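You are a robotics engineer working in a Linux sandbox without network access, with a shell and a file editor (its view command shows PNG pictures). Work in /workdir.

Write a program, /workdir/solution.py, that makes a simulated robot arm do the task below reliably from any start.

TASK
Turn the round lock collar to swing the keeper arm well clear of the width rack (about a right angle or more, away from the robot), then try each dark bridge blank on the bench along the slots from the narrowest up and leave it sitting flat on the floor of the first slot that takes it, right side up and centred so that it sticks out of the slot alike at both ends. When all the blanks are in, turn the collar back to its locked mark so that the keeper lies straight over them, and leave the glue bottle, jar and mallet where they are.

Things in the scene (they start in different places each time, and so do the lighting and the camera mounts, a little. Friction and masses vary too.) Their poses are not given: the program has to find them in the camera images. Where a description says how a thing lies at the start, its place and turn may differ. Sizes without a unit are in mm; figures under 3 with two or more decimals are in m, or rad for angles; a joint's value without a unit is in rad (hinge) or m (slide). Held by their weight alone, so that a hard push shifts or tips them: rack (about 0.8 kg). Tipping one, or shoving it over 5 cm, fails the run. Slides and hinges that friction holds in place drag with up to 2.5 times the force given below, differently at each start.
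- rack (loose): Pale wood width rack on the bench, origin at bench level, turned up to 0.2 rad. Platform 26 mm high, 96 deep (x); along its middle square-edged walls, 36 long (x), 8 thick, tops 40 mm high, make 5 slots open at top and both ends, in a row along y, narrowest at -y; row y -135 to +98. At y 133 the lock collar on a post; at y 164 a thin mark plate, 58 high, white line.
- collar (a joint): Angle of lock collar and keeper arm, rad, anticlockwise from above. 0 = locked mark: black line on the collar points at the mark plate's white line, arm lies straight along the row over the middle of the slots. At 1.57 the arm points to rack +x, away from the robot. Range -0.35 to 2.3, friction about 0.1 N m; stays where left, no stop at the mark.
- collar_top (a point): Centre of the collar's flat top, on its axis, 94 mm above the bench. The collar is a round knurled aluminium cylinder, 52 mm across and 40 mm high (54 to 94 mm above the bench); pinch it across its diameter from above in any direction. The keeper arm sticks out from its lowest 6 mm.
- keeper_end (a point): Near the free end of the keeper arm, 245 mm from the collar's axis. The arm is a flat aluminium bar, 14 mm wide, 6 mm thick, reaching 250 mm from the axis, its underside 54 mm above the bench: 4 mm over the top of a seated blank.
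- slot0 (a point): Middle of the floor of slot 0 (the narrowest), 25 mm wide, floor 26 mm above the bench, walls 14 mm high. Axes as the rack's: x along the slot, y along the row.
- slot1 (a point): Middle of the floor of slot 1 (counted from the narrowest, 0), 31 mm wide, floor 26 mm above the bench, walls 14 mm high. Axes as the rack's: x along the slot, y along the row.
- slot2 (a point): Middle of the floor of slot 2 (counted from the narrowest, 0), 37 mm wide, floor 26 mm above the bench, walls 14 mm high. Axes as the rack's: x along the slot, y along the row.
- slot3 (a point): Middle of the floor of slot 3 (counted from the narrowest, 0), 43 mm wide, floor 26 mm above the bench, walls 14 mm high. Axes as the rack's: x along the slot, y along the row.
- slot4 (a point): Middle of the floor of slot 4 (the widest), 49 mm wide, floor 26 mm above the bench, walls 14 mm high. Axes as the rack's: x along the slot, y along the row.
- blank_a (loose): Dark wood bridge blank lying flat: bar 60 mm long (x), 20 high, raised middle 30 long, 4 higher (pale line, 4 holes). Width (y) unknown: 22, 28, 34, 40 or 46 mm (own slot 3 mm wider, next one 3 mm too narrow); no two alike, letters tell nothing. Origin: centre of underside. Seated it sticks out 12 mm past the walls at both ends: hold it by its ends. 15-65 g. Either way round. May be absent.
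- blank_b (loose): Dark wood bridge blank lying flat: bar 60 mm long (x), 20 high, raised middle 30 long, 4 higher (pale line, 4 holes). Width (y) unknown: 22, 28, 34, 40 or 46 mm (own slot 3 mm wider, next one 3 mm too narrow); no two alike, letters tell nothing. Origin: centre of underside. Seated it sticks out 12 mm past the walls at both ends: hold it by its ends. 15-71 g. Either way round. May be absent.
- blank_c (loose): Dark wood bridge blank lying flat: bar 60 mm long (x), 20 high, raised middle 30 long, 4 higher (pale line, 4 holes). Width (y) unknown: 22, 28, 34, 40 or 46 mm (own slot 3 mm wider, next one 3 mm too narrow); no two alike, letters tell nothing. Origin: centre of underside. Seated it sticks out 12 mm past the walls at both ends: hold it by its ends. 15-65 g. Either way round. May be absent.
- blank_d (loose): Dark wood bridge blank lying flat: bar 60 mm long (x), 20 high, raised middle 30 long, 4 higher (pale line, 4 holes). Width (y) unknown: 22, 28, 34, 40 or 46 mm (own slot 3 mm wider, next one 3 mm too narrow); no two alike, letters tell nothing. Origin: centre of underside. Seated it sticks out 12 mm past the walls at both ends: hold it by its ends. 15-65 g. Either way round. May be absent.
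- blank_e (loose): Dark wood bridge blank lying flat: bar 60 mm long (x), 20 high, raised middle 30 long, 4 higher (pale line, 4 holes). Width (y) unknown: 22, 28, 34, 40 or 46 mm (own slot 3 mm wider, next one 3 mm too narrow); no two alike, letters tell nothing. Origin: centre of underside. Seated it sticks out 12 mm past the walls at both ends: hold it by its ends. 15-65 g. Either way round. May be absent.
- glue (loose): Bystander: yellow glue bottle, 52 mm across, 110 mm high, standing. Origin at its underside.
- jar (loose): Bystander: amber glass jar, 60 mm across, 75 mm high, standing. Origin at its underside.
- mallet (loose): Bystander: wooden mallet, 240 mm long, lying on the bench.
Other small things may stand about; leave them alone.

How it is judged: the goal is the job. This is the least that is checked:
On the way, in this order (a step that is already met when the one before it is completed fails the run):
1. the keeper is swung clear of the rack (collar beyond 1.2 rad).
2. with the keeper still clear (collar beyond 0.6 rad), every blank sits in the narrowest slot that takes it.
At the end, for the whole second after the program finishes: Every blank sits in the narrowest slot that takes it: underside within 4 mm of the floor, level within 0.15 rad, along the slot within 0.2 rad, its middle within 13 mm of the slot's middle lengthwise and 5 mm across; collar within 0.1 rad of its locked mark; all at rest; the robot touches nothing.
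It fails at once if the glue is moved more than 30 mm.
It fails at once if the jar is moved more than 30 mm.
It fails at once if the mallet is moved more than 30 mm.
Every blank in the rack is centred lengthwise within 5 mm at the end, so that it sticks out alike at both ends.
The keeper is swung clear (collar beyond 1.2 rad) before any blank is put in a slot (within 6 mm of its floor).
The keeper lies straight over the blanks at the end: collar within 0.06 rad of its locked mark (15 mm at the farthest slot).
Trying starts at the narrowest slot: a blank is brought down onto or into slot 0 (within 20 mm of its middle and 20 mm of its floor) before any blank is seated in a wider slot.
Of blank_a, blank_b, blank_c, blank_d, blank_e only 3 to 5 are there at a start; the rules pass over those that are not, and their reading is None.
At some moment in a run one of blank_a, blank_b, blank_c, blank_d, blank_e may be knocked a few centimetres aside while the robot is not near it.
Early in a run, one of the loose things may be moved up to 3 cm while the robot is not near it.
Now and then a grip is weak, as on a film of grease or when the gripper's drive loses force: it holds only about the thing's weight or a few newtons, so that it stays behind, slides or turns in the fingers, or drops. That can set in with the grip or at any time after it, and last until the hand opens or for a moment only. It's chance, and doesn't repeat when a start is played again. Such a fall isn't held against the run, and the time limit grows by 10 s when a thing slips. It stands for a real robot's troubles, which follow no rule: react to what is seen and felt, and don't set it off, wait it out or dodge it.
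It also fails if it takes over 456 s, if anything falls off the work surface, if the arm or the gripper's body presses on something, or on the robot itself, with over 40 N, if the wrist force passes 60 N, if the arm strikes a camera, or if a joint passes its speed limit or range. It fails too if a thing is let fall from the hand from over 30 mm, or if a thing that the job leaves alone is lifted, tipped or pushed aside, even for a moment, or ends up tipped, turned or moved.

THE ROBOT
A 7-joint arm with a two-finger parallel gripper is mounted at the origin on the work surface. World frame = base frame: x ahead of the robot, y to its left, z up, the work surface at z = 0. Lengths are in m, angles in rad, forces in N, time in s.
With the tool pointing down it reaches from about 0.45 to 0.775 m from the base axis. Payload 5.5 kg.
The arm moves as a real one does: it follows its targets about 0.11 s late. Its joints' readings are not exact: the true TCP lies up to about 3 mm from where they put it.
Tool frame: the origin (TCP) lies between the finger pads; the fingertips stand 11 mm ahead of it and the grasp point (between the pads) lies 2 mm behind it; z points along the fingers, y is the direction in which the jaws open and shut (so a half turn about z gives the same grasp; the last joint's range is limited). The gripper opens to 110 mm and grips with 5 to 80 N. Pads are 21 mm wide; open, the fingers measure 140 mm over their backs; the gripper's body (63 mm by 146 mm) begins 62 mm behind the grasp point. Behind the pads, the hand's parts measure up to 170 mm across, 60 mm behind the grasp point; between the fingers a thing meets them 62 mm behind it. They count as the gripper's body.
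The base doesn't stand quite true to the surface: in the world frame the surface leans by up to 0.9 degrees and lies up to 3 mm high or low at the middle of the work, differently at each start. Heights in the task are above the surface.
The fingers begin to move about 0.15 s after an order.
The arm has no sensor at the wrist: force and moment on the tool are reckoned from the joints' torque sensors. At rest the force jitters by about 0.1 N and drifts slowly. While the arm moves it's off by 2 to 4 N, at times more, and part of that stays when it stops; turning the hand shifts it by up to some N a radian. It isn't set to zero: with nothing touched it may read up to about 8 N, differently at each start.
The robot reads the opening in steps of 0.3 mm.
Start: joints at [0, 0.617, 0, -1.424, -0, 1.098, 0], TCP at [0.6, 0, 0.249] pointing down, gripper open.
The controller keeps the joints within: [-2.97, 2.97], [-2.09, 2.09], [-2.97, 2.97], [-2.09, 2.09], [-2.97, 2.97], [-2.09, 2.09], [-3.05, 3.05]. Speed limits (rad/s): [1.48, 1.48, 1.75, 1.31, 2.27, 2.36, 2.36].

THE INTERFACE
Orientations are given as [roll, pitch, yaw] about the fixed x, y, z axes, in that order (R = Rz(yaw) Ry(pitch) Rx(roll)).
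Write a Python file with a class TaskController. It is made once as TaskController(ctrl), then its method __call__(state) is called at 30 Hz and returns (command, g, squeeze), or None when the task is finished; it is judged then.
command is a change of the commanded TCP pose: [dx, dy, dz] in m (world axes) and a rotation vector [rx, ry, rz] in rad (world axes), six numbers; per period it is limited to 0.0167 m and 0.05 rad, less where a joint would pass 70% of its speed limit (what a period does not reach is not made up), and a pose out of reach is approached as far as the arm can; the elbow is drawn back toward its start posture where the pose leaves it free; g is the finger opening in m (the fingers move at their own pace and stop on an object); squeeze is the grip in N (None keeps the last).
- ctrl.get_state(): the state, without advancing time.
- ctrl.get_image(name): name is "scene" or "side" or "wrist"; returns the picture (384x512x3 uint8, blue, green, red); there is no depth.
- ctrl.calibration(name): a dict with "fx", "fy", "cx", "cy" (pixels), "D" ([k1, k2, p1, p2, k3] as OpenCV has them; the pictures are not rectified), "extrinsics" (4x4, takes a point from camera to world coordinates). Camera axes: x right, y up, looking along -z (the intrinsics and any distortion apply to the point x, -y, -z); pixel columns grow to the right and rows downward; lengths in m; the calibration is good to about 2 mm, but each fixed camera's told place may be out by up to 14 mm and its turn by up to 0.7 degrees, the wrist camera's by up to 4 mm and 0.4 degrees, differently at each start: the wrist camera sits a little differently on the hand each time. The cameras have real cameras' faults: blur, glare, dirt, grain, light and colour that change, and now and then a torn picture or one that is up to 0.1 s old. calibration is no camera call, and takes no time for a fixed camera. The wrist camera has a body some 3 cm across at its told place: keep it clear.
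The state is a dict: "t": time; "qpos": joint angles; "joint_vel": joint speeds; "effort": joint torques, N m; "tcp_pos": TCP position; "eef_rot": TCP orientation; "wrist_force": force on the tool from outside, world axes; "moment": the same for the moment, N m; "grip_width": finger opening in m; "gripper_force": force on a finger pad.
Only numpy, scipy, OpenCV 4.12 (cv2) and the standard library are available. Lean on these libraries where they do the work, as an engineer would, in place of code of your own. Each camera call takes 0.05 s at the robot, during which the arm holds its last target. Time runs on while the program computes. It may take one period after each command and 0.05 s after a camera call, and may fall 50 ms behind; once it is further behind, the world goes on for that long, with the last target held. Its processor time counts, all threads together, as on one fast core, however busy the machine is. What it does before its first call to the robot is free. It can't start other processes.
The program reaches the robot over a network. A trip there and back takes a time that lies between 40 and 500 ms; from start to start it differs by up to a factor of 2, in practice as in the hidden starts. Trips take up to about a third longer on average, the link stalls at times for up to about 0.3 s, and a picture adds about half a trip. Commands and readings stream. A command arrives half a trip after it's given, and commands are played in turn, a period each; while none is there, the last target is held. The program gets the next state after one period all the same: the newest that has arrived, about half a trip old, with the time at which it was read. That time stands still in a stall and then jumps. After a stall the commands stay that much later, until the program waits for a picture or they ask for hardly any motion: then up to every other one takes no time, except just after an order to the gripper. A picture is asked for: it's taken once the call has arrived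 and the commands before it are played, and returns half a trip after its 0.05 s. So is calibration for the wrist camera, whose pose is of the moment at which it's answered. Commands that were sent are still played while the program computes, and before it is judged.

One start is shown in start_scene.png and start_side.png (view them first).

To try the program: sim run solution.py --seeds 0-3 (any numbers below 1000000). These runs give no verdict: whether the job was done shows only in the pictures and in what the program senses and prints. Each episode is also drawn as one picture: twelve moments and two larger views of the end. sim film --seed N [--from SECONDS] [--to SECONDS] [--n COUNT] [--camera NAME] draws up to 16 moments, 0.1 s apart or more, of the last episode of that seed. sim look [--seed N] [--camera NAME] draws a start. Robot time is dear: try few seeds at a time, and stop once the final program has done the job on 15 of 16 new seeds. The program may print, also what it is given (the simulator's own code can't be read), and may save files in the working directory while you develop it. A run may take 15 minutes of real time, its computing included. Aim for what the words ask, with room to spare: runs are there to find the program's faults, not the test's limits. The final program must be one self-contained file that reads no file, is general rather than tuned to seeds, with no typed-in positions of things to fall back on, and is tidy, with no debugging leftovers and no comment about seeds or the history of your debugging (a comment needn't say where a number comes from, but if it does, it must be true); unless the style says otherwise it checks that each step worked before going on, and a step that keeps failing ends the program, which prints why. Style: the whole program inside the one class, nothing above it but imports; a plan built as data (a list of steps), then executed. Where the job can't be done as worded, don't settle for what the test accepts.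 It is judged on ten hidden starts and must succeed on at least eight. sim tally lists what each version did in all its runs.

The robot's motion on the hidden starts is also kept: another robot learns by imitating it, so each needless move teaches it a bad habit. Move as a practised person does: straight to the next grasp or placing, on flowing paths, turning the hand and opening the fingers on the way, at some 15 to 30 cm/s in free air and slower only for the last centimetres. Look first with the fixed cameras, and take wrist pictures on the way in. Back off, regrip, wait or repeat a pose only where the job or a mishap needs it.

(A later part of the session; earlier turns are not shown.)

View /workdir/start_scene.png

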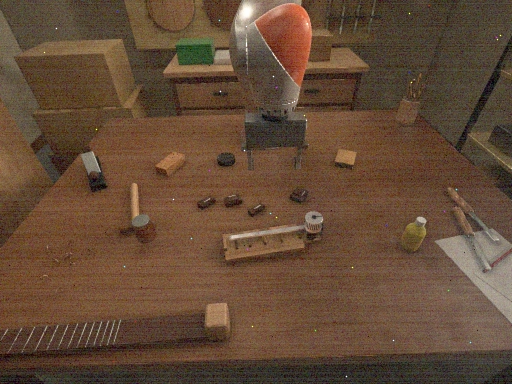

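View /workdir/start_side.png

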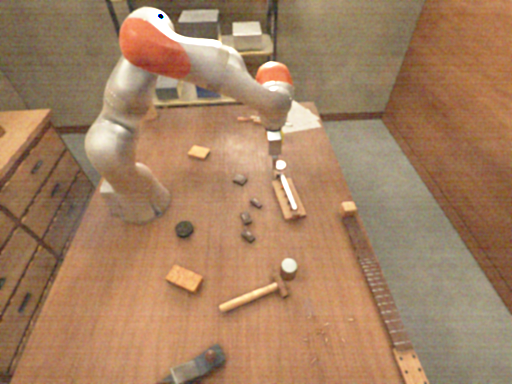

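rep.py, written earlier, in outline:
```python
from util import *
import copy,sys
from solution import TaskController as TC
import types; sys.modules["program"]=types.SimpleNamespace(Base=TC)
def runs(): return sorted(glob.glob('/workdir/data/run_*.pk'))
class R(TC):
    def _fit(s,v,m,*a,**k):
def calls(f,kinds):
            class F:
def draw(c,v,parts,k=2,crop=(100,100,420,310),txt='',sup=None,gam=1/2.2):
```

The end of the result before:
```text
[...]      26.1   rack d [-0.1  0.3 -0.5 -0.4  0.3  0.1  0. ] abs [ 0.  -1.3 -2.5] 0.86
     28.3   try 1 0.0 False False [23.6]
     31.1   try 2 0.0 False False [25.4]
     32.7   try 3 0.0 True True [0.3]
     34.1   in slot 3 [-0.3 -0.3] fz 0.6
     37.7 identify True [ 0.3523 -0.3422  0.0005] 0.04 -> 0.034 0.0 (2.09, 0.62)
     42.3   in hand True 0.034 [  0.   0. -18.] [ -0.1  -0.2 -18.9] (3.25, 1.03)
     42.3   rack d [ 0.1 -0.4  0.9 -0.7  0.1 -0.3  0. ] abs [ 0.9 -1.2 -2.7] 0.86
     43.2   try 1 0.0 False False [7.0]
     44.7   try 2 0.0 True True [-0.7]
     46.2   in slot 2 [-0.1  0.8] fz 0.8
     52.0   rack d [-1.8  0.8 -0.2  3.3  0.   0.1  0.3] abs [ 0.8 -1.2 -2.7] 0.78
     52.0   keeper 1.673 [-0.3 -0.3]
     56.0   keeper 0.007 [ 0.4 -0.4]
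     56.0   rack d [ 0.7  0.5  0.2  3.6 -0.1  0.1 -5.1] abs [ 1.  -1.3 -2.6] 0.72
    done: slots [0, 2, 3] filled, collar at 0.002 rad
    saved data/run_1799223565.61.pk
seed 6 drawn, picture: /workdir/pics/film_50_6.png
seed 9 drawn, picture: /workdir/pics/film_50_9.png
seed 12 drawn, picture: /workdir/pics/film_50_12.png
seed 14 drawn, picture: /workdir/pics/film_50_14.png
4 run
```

```bash
cd /workdir && cat > t17.py <<'E'
from rep import *
f=sys.argv[1]; ims=[]; last=None
t0,t1=map(float,sys.argv[2:4])
for c,v,w,a,t in calls(f,('identify','hand','slot','toppled')):
    if t<t0 or t>t1 or (t==last and w!='toppled') or (w=='identify' and a[1]<.03): continue
    last=t
    if w=='hand': c._measure_in_hand(v,a[0]); p=c.fits[-1].parts; print(c.fits[-1].values*1e3,c.fits[-1].score)
    elif w=='slot': c._measure_in_slot(v,*a); p=c.fits[-1].parts; print(c.fits[-1].values*1e3,c.fits[-1].score)
    elif w=='toppled': continue
    else: p=c._rack_parts(v,c.rack)[:0]+c._blank_parts(v,a[0].frame,a[0].width)
    ims.append(draw(c,v,p,k=2,crop=(110,60,410,310),txt=f'{w} {t:.1f}'))
sheet(ims,3)
E
python3 t17.py data/run_1799223566.24.pk 11 23
```

View /workdir/m.png

```text
[ -4.12  -0.47   0.06   0.43 175.75] 0.8524583003458637
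[  -0.79   -3.36    5.   -527.88] 0.7127887245390904
[  0.7    1.76   0.35 297.05] 0.0751646256304205
```

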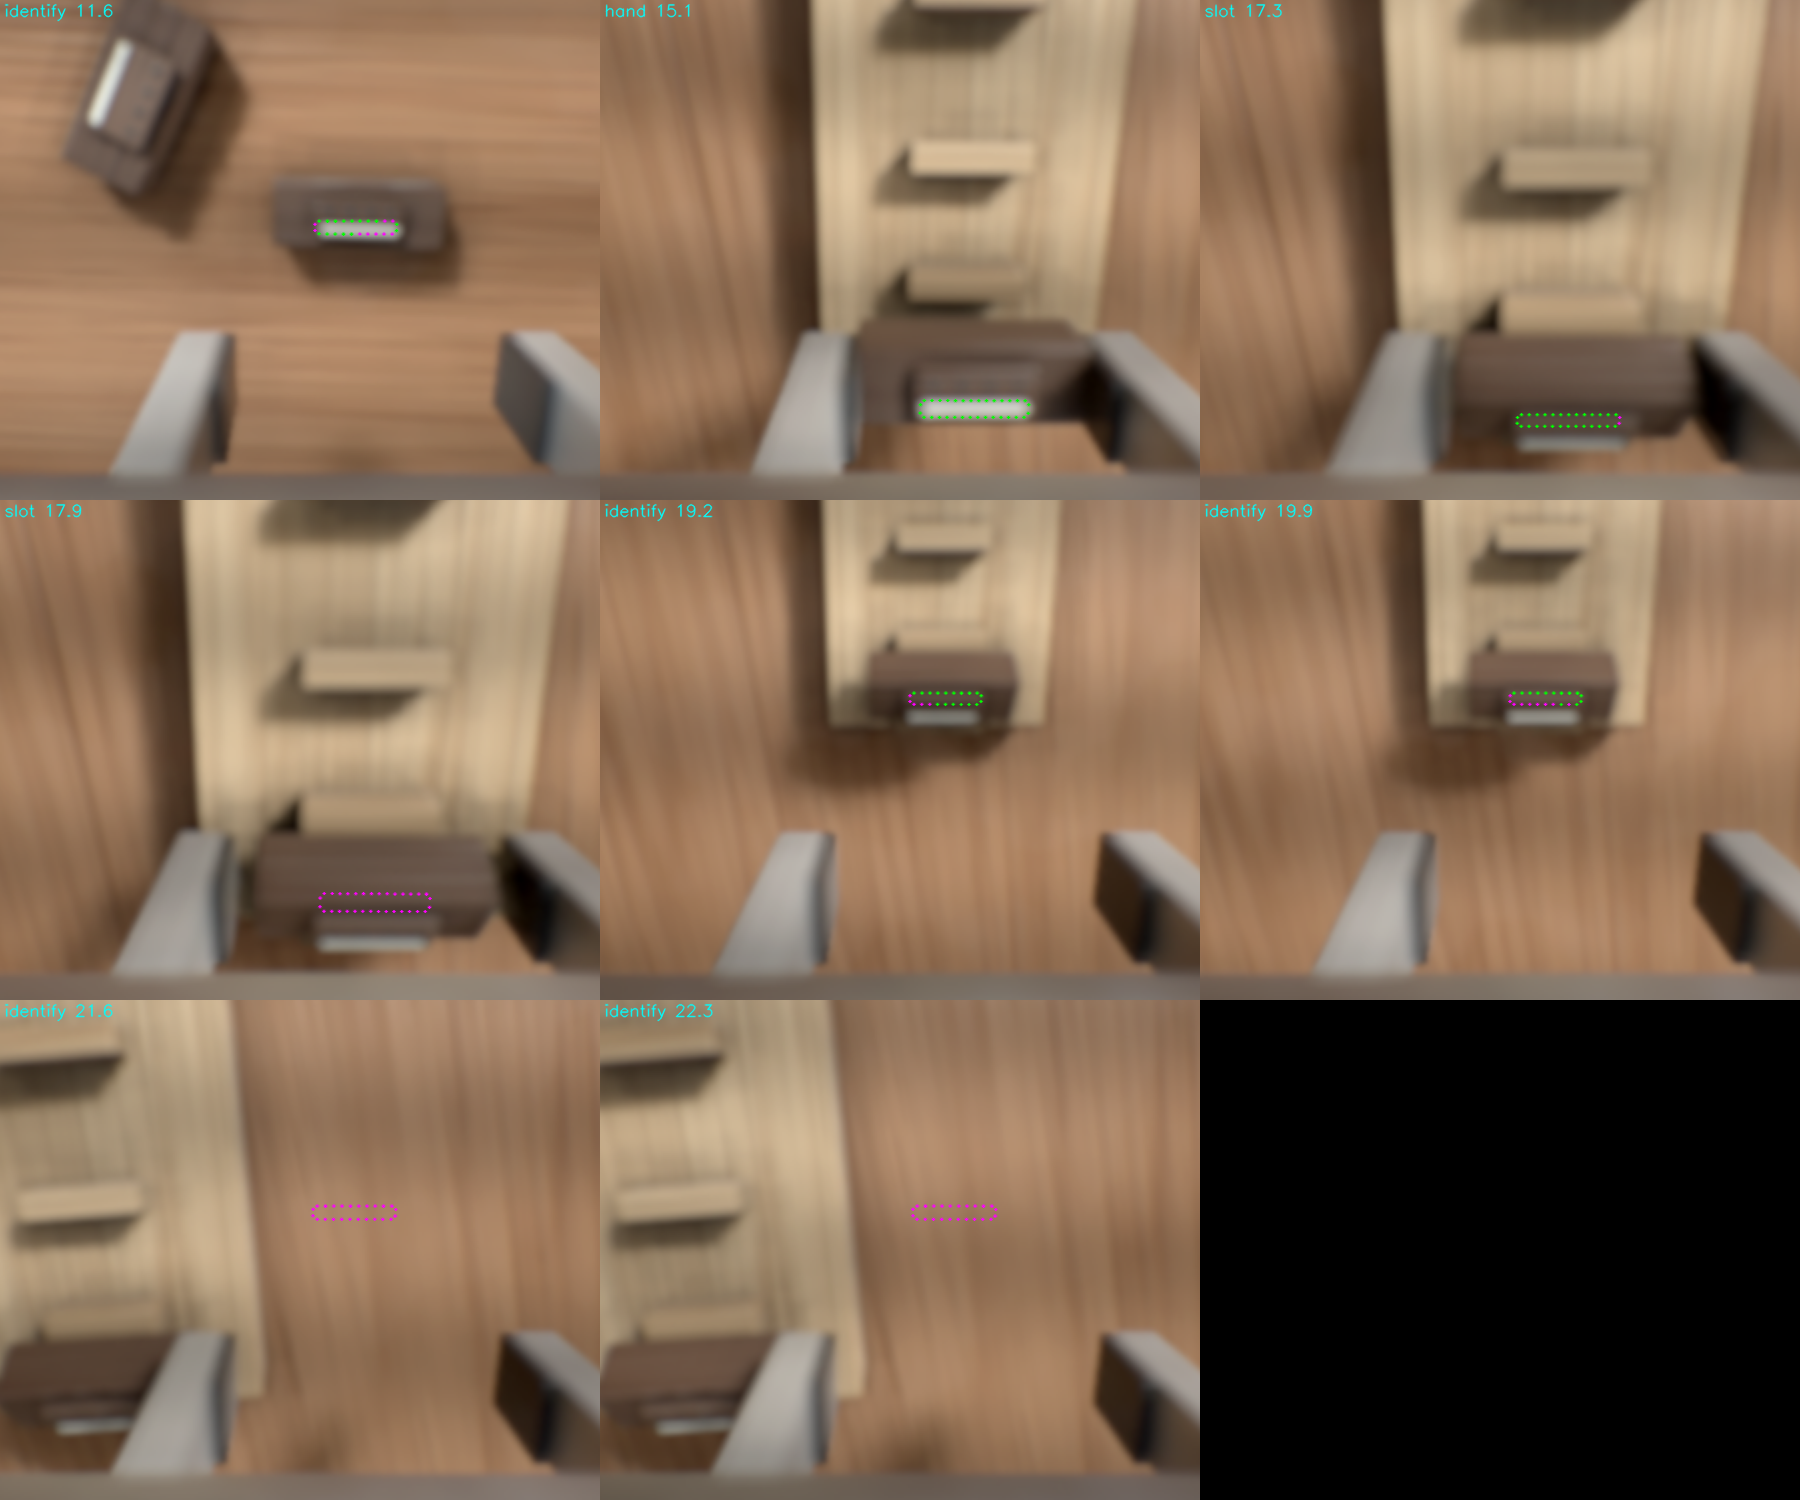

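```bash
cd /workdir && cat > t18.py <<'E'
from rep import *
rec,log,cams=pickle.load(open(sys.argv[1],'rb')); t0,t1=map(float,sys.argv[2:4])
for st,pose,gap in log[::int(sys.argv[4]) if len(sys.argv)>4 else 2]:
    if t0<st['t']<t1: print('%.2f'%st['t'],np.array(st['tcp_pos'])*1e3,pose[2].round(4),np.array(st['wrist_force']).round(1),np.array(st['moment']),round(st['grip_width']*1e3,1),round(st['gripper_force'],1))
E
python3 t18.py data/run_1799223566.24.pk 12.3 17.4; sim film --seed 12 --from 12.6 --to 17.2 --n 16 --camera wrist
```

```text
12.36 [436.77  66.22  30.76] 0.0185 [ 1.9  3.1 -1.8] [-0.67  0.06 -0.09] 73.1 0.0
12.42 [437.61  66.15  24.1 ] 0.0185 [ 0.1  3.7 -2.7] [-0.77 -0.13 -0.29] 73.1 0.0
12.47 [437.9   66.15  20.49] 0.0185 [ 0.5  3.4 -1.9] [-0.69  0.04 -0.15] 73.1 0.0
12.54 [438.06  66.16  18.83] 0.0185 [ 0.6  3.5 -0.3] [-0.79  0.11 -0.13] 73.1 0.0
12.60 [438.16  66.16  18.34] 0.0185 [ 0.2  3.6 -0.3] [-0.78  0.05 -0.17] 73.1 0.0
12.67 [438.23  66.14  18.17] 0.0185 [0.1 4.3 0.7] [-0.56  0.01 -0.21] 60.0 16.7
12.72 [438.24  66.12  18.16] 0.0195 [-1.   2.7  4.5] [-1.1   0.22 -0.24] 60.0 14.0
12.79 [438.25  66.13  18.16] 0.0254 [-1.3  2.5  4.9] [-1.12  0.27 -0.23] 60.0 14.0
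12.86 [438.25  66.13  18.16] 0.0379 [0.4 3.3 0.6] [-0.96 -0.01 -0.22] 60.0 14.0
12.97 [438.28  66.16  18.11] 0.0538 [0.2 3.4 0.3] [-1.    0.02 -0.22] 60.0 7.6
13.02 [438.29  66.17  18.11] 0.0678 [0.1 3.4 0.5] [-0.99  0.01 -0.23] 60.0 7.6
13.09 [438.29  66.16  18.11] 0.0757 [0.1 3.5 0.5] [-1.    0.01 -0.24] 60.0 7.6
13.16 [438.24  66.22  18.27] 0.0778 [ 0.1  4.  -1.4] [-0.86  0.01 -0.22] 60.0 7.6
13.22 [438.15  66.2   19.69] 0.0778 [-0.4  3.9 -3.5] [-0.69 -0.1  -0.27] 60.0 7.6
13.29 [438.02  66.13  26.18] 0.0778 [-0.6  5.  -4.7] [-0.86 -0.16 -0.38] 60.0 7.6
13.36 [438.84  65.91  37.36] 0.0778 [-0.4  4.1 -3.7] [-0.49  0.06 -0.15] 60.0 7.6
13.43 [441.56  64.88  52.96] 0.0778 [-1.   4.8 -0.3] [-0.68  0.04 -0.22] 60.0 7.6
13.49 [445.73  63.2   63.8 ] 0.0778 [-1.4  3.7  1.1] [-0.45  0.01 -0.18] 60.0 7.6
13.56 [452.64  60.15  71.93] 0.0778 [-2.   3.5  2.2] [-0.6  -0.15 -0.29] 60.0 7.6
13.62 [461.17  56.23  75.56] 0.0778 [0.4 3.  1.4] [-0.68  0.21  0.06] 60.0 7.6
13.68 [469.27  52.43  76.69] 0.0778 [-0.1  3.7 -1. ] [-0.62  0.08  0.03] 60.0 7.6
13.71 [472.84  50.78  76.92] 0.0778 [-0.9  2.7 -1.3] [-0.35 -0.16 -0.15] 60.0 7.6
13.78 [482.45  46.31  77.14] 0.0778 [ 0.3  4.3 -1.4] [-0.77  0.11  0.11] 60.0 7.6
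13.82 [488.56  43.52  77.23] 0.0778 [0.5 4.5 0.3] [-1.06  0.08  0.15] 60.0 7.6
13.88 [498.35  39.04  77.28] 0.0778 [0.9 3.1 0.3] [-0.74  0.18  0.25] 60.0 7.6
14.02 [517.96  30.09  77.3 ] 0.0778 [ 0.9  2.9 -0.7] [-0.58  0.19  0.31] 60.0 7.6
14.08 [527.79  25.61  77.3 ] 0.0778 [ 1.2  3.1 -0.5] [-0.68  0.17  0.37] 60.0 7.6
14.16 [538.83  20.58  77.3 ] 0.0778 [ 0.1  3.2 -0.6] [-0.6   0.03  0.28] 60.0 7.6
14.21 [546.19  17.24  77.31] 0.0778 [ 1.3  2.7 -1.3] [-0.46  0.3   0.43] 60.0 7.6
14.28 [556.02  12.76  77.31] 0.0778 [ 1.5  3.5 -0.5] [-0.78  0.36  0.64] 60.0 7.6
14.36 [568.29   7.17  77.31] 0.0778 [ 1.4  2.6 -1.4] [-0.45  0.47  0.55] 60.0 7.6
14.43 [578.08   2.7   77.31] 0.0778 [ 1.   2.1 -0.7] [-0.43  0.22  0.4 ] 60.0 7.6
14.49 [587.55  -1.63  77.32] 0.0778 [1.1 1.3 0.2] [-0.44 -0.    0.31] 60.0 7.6
14.55 [594.86  -5.03  77.33] 0.0778 [ 1.6  1.4 -2.4] [-0.27  0.32  0.36] 60.0 7.6
15.17 [608.18 -11.16  77.37] 0.0763 [ 2.5  2.7 -0.9] [-0.51  0.66  0.64] 60.0 7.6
15.23 [608.19 -11.22  77.37] 0.072 [ 2.4  2.4 -1. ] [-0.49  0.64  0.61] 60.0 7.6
15.30 [608.18 -11.23  77.36] 0.0675 [ 2.3  2.4 -1.2] [-0.48  0.64  0.6 ] 60.0 7.6
15.36 [608.18 -11.25  77.36] 0.0649 [ 2.4  2.4 -1.5] [-0.48  0.65  0.6 ] 60.0 7.6
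15.43 [608.18 -11.24  77.37] 0.0626 [ 2.4  2.6 -1. ] [-0.5   0.66  0.62] 60.0 7.6
15.49 [608.25 -11.28  77.19] 0.0609 [ 2.5  2.5 -0.5] [-0.51  0.65  0.64] 60.0 7.6
15.50 [608.27 -11.27  77.13] 0.0607 [ 2.3  2.9 -0.8] [-0.53  0.64  0.65] 60.0 7.6
15.55 [608.54 -11.23  76.35] 0.0607 [1.7 2.5 0.8] [-0.5   0.55  0.58] 60.0 7.6
15.70 [610.23 -11.15  68.89] 0.0607 [ 2.1  3.1 -0.1] [-0.79  0.28  0.71] 60.0 7.6
15.75 [610.44 -11.15  66.54] 0.0607 [ 1.8  2.7 -0.5] [-0.65  0.3   0.61] 60.0 7.6
15.83 [610.6  -11.14  63.37] 0.0607 [ 1.7  2.6 -1.5] [-0.52  0.52  0.58] 60.0 7.6
15.90 [610.61 -11.13  61.67] 0.0607 [ 1.1  2.9 -1.9] [-0.5   0.46  0.55] 60.0 7.6
15.95 [610.62 -11.13  61.06] 0.0607 [ 0.6  2.7 -1.5] [-0.51  0.3   0.5 ] 60.0 7.6
16.00 [610.64 -11.13  60.8 ] 0.0606 [ 0.8  2.8 -1. ] [-0.54  0.33  0.52] 60.0 7.6
16.04 [610.67 -11.14  60.73] 0.0592 [ 0.4  2.6 -0.5] [-0.56  0.35  0.52] 60.0 7.6
16.12 [610.68 -11.15  60.67] 0.0569 [ 0.5  2.4 -0.3] [-0.56  0.32  0.51] 60.0 7.6
16.19 [610.69 -11.15  60.66] 0.0546 [ 0.5  2.5 -0.5] [-0.55  0.32  0.51] 60.0 7.6
16.28 [610.69 -11.15  60.66] 0.0523 [ 0.5  2.5 -0.5] [-0.55  0.34  0.52] 60.0 7.6
16.36 [610.69 -11.14  60.65] 0.0502 [ 0.5  2.6 -0.5] [-0.54  0.35  0.51] 60.0 7.6
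16.40 [610.69 -11.14  60.66] 0.0497 [ 0.3  2.7 -0.4] [-0.53  0.34  0.51] 60.0 7.6
16.44 [610.7  -11.16  60.62] 0.0497 [ 0.6  2.6 -0.2] [-0.57  0.34  0.52] 60.0 7.6
16.54 [610.76 -11.16  59.48] 0.0497 [0.8 2.5 0.3] [-0.59  0.34  0.52] 60.0 7.6
16.62 [610.79 -11.34  57.37] 0.0497 [-3.5 -0.5 11.8] [-1.13  1.13  0.58] 60.0 14.0
16.69 [610.78 -11.44  55.2 ] 0.0497 [-2.9 -1.5 12.7] [-1.22  1.05  0.55] 60.0 14.0
16.76 [610.78 -11.48  52.93] 0.0497 [-2.  -1.2 12.2] [-1.32  1.11  0.66] 60.0 14.0
17.34 [610.78 -11.13  49.66] 0.0497 [ 1.7  2.5 -0.1] [-0.54  0.43  0.57] 73.1 0.0
picture: /workdir/pics/part_2_12.png
```

View /workdir/pics/part_2_12.png

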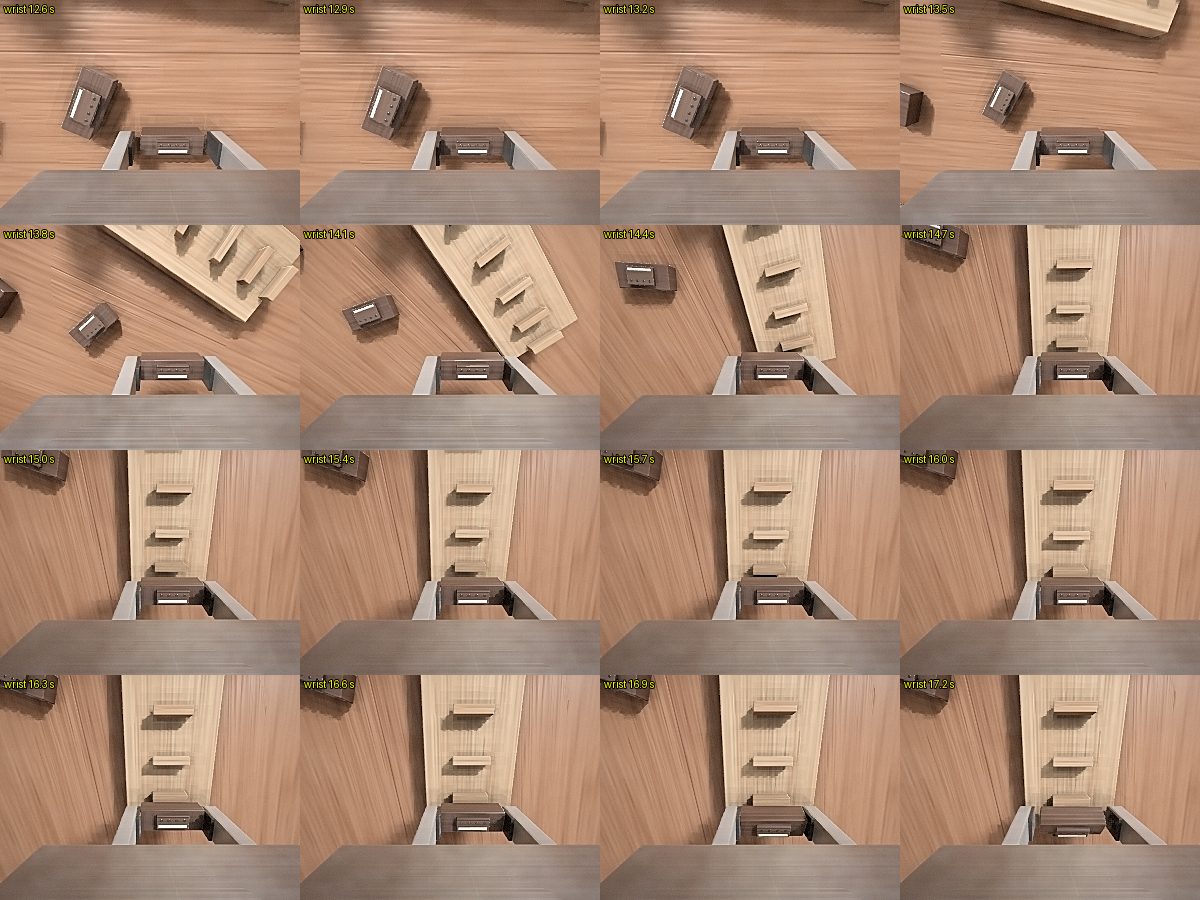

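```bash
cd /workdir && cat > t19.py <<'E'
from rep import *
for f in sorted(glob.glob('r3/*.pk'))+runs():
    rec,log,cams=pickle.load(open(f,'rb'))
    T=np.array([s['t'] for s,_,_ in log]); Z=np.array([s['tcp_pos'][2] for s,_,_ in log]); F=np.array([s['wrist_force'][2] for s,_,_ in log]); G=np.array([g for *_,g in log]); P=np.array([p for _,p,_ in log]); XY=np.array([s['tcp_pos'][:2] for s,_,_ in log])
    print(f)
    for c,v,w,a,t in calls(f,('hand',)):
        b=a[0]; 
        if not c._measure_in_hand(v,b): continue
        r0=c.rack.copy(); c._track_rack(v,b)
        i=np.searchsorted(T,t); j=i
        while j<len(T) and G[j]<.06: j+=1
        j=min(j+8,len(T)); k=np.where(F[i:j]-F[i]>5)[0]
        if not len(k): print('   %.1f'%t,'rise %.1f'%(b.in_hand[2,3]*1e3+18),'none'); continue
        k=i+k[0]; zc=(Z[k]+Z[k-1])/2
        loc=c._apply(np.linalg.inv(c._frame(*c.rack[:6])),np.r_[XY[k],zc])
        print('   %.1f'%t,'rise %.1f'%(b.in_hand[2,3]*1e3+18),'underside at contact %.1f'%((loc[2]+b.in_hand[2,3])*1e3),'without rise %.1f'%(loc[2]*1e3-18),'step %.1f'%((Z[k-1]-Z[k])*1e3),'drackz %.1f'%((c.rack[2]-r0[2])*1e3))
E
python3 t19.py
```

```text
r3/run_1799222938.25.pk
   14.4 rise 0.4 none
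   21.5 rise -1.0 none
   30.1 rise -0.7 none
   38.3 rise -0.2 none
   46.5 rise -1.7 none
r3/run_1799222959.97.pk
   14.6 rise 0.4 none
   23.1 rise -0.4 none
   32.1 rise 0.5 none
   41.2 rise 1.4 none
   56.7 rise -0.8 none
r3/run_1799222976.15.pk
   20.8 rise -0.2 none
   29.7 rise 1.3 none
   38.0 rise 0.1 none
   60.7 rise -2.4 none
   69.3 rise -1.5 none
r3/run_1799223216.26.pk
   17.2 rise 2.0 underside at contact 41.4 without rise 39.4 step 1.1 drackz -1.8
   31.8 rise -2.4 none
   40.6 rise 1.4 none
   49.1 rise -1.5 none
r3/run_1799223217.75.pk
   13.5 rise 0.9 underside at contact 39.5 without rise 38.6 step 0.3 drackz 0.5
   23.7 rise 0.9 underside at contact 41.7 without rise 40.8 step 1.1 drackz -1.8
   35.1 rise 1.4 underside at contact 39.7 without rise 38.3 step 0.3 drackz 1.3
   46.2 rise 0.9 underside at contact 40.4 without rise 39.5 step 0.6 drackz -0.1
r3/run_1799223231.95.pk
   16.9 rise -3.5 underside at contact 41.1 without rise 44.7 step 2.3 drackz 0.6
   27.3 rise -1.4 underside at contact 50.7 without rise 52.2 step 3.6 drackz -0.8
   35.0 rise -1.6 none
   44.2 rise 3.7 underside at contact 40.7 without rise 37.1 step 0.9 drackz 1.2
   55.4 rise -2.5 none
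   63.5 rise -0.3 none
r3/run_1799223270.48.pk
   15.1 rise -0.7 underside at contact 44.5 without rise 45.3 step 1.9 drackz -1.1
   26.1 rise 0.3 underside at contact 41.8 without rise 41.4 step 0.9 drackz -0.7
   39.1 rise 2.3 underside at contact 41.0 without rise 38.7 step 0.9 drackz 0.9
/workdir/data/run_1799223561.15.pk
   13.1 rise 3.9 none
   19.8 rise 1.7 none
   28.9 rise 1.8 none
/workdir/data/run_1799223565.52.pk
   15.1 rise 0.2 underside at contact 39.1 without rise 38.9 step 0.1 drackz 0.8
   24.7 rise -1.3 underside at contact 42.4 without rise 43.7 step 1.3 drackz -2.7
   37.8 rise 2.3 underside at contact 40.4 without rise 38.1 step 0.8 drackz 1.1
/workdir/data/run_1799223565.61.pk
   16.1 rise -1.8 none
   26.1 rise -2.4 underside at contact 41.5 without rise 43.9 step 1.1 drackz -0.5
   42.3 rise -0.9 underside at contact 39.6 without rise 40.5 step 0.4 drackz 0.9
/workdir/data/run_1799223566.24.pk
   15.1 rise -4.1 underside at contact 35.5 without rise 39.6 step 0.7 drackz -0.3
```

```bash
cd /workdir && python3 t18.py data/run_1799223566.24.pk 10.6 12.5 2;  sim film --seed 12 --from 12.55 --to 14.9 --n 4 --camera wrist; cat > t20.py <<'E'
from rep import *
f='data/run_1799223566.24.pk'
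for c,v,w,a,t in calls(f,('identify','hand')):
    if w=='identify' and abs(t-11.6)<.1 and a[1]>.03:
        print(a[0].frame[:3,3]*1e3); c._identify(v,*a); print(a[0].frame[:3,3]*1e3,c.fits[-1].values*1e3, v.camera[:3,3]*1e3,c.state['joint_vel'],c._measured_pose()); print(c.cameras['wrist'].place*1e3)
        im=draw(c,v,c._hand_parts(v)+c._blank_parts(v,a[0].frame,a[0].width),k=3,crop=(100,60,420,330))
    if w=='hand':
        c._measure_in_hand(v,a[0]); c._track_rack(v,a[0]); im2=draw(c,v,[(p,(0,0,0),h) for p,_,h in c._blank_parts(v,v.hand@a[0].in_hand,a[0].width)]+c._rack_parts(v,c.rack),k=3,crop=(100,60,420,330))
sheet([im,im2],2)
E
python3 t20.py
```

View /workdir/m.png

```text
10.68 [455.49 104.74 136.29] 0.0927 [1.7 3.9 0.1] [-0.88  0.37  0.32] 73.1 0.0
10.74 [444.66  97.15 136.29] 0.0817 [ 0.1  1.9 -0.3] [-0.44  0.04  0.02] 73.1 0.0
10.79 [436.54  91.48 136.26] 0.0773 [ 1.3  2.6 -0.7] [-0.49  0.34  0.23] 73.1 0.0
10.86 [426.    84.09 135.46] 0.0769 [0.5 1.5 1.1] [-0.25  0.25  0.14] 73.1 0.0
10.94 [414.58  76.07 129.71] 0.0769 [-0.9  1.4  2.4] [-0.45  0.16 -0.02] 73.1 0.0
11.02 [407.85  71.17 117.84] 0.0769 [-2.1  2.5  1.4] [-0.83  0.12 -0.2 ] 73.1 0.0
11.07 [406.    69.32 107.63] 0.0769 [ 0.9  3.2 -0.4] [-0.81  0.42  0.09] 73.1 0.0
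11.63 [405.75  67.49  77.44] 0.0768 [0.2 1.6 0.1] [-0.37  0.07 -0.04] 73.1 0.0
11.69 [405.75  67.49  77.44] 0.073 [0.4 1.4 0.1] [-0.36  0.08 -0.04] 73.1 0.0
11.76 [405.74  67.5   77.44] 0.0639 [ 0.3  1.7 -0.1] [-0.37  0.07 -0.04] 73.1 0.0
11.82 [405.75  67.5   77.44] 0.0498 [0.3 1.6 0.1] [-0.37  0.07 -0.04] 73.1 0.0
11.89 [405.75  67.5   77.44] 0.0363 [0.2 1.7 0.1] [-0.37  0.07 -0.04] 73.1 0.0
11.96 [405.74  67.46  77.27] 0.0262 [0.7 1.9 0.9] [-0.35  0.11  0.01] 73.1 0.0
12.03 [406.33  67.23  75.74] 0.0201 [-1.8  1.4  1.3] [-0.41  0.39  0.07] 73.1 0.0
12.07 [409.53  67.1   73.17] 0.0185 [-0.5  1.6 -0.2] [-0.17  0.11 -0.  ] 73.1 0.0
12.14 [416.16  66.91  67.38] 0.0185 [-0.9  1.9  2.1] [-0.26  0.19  0.02] 73.1 0.0
12.23 [428.19  66.58  52.42] 0.0185 [ 1.8  2.6 -0.6] [-0.4  -0.04 -0.08] 73.1 0.0
12.29 [433.77  66.38  41.52] 0.0185 [ 3.1  3.2 -1.4] [-0.67  0.03 -0.05] 73.1 0.0
12.36 [436.77  66.22  30.76] 0.0185 [ 1.9  3.1 -1.8] [-0.67  0.06 -0.09] 73.1 0.0
12.42 [437.61  66.15  24.1 ] 0.0185 [ 0.1  3.7 -2.7] [-0.77 -0.13 -0.29] 73.1 0.0
12.47 [437.9   66.15  20.49] 0.0185 [ 0.5  3.4 -1.9] [-0.69  0.04 -0.15] 73.1 0.0
picture: /workdir/pics/part_3_12.png
[440.66  67.8    0.87]
[439.81  66.49   0.54] [ 0.17  0.    4.18 21.77] [473.44  90.54 202.44] [-0.  0.  0.  0. -0.  0.  0.] [ 0.41  0.07  0.08  0.03  0.   -0.  ]
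[[    1.67  -962.74  -270.43    68.33]
 [-1000.      -1.48    -0.91    21.01]
 [    0.47   270.43  -962.74   125.01]
 [    0.       0.       0.    1000.  ]]
```

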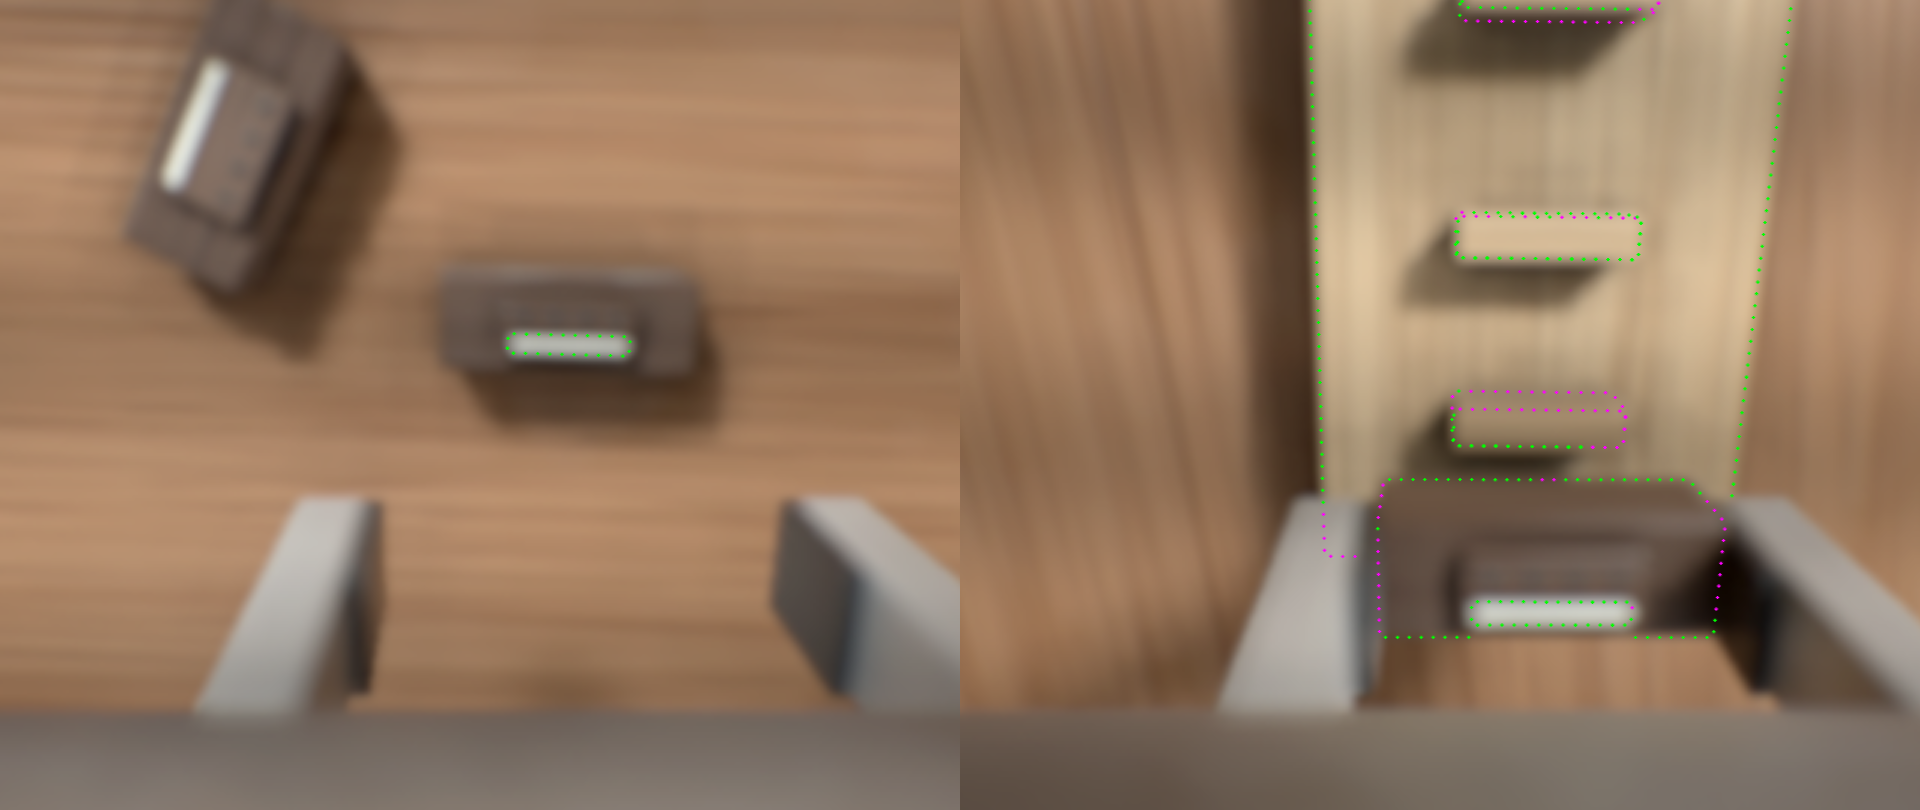

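```bash
cd /workdir && cat > t21.py <<'E'
from rep import *
ims=[]
def show(c,v,spot):
    cell=.002; ax=cell*np.arange(-80,81); xs,ys=spot[0]+ax,spot[1]+ax
    L=np.log(c._plan_view(v,.03,xs,ys)+.004); seen=c._plan_view(v,.03,xs,ys,image=c._visible(v,c._hand_parts(v)))
    M=np.median(np.log(v.image[:260:4,::4]+.004).reshape(-1,3),0); D=L-M
    g=lambda x:np.repeat(np.clip(x*seen,0,1)[...,None]*255,3,2).astype(np.uint8)
    ims.append(np.vstack([(np.exp(L/2.2)*255).astype(np.uint8),g(-D[...,2]/1.5),g((D[...,0]-D[...,2])/.8),g((D[...,0]-D[...,1])/.4),g(np.minimum(-D[...,2]/.8,(D[...,0]-D[...,1])/.2))]))
for f in ['data/run_1799223566.24.pk']+sorted(glob.glob('r3/*.pk')):
    L=[(c,v,a) for c,v,w,a,t in calls(f,('toppled',))][:2]
    if not L: L=[(c,v,a) for c,v,w,a,t in calls(f,('slot',))][2:3]
    for c,v,a in L: show(c,v,v.hand[:2,3]+.04*v.hand[:2,0])
sheet(ims,len(ims))
E
python3 t21.py
```

View /workdir/m.png

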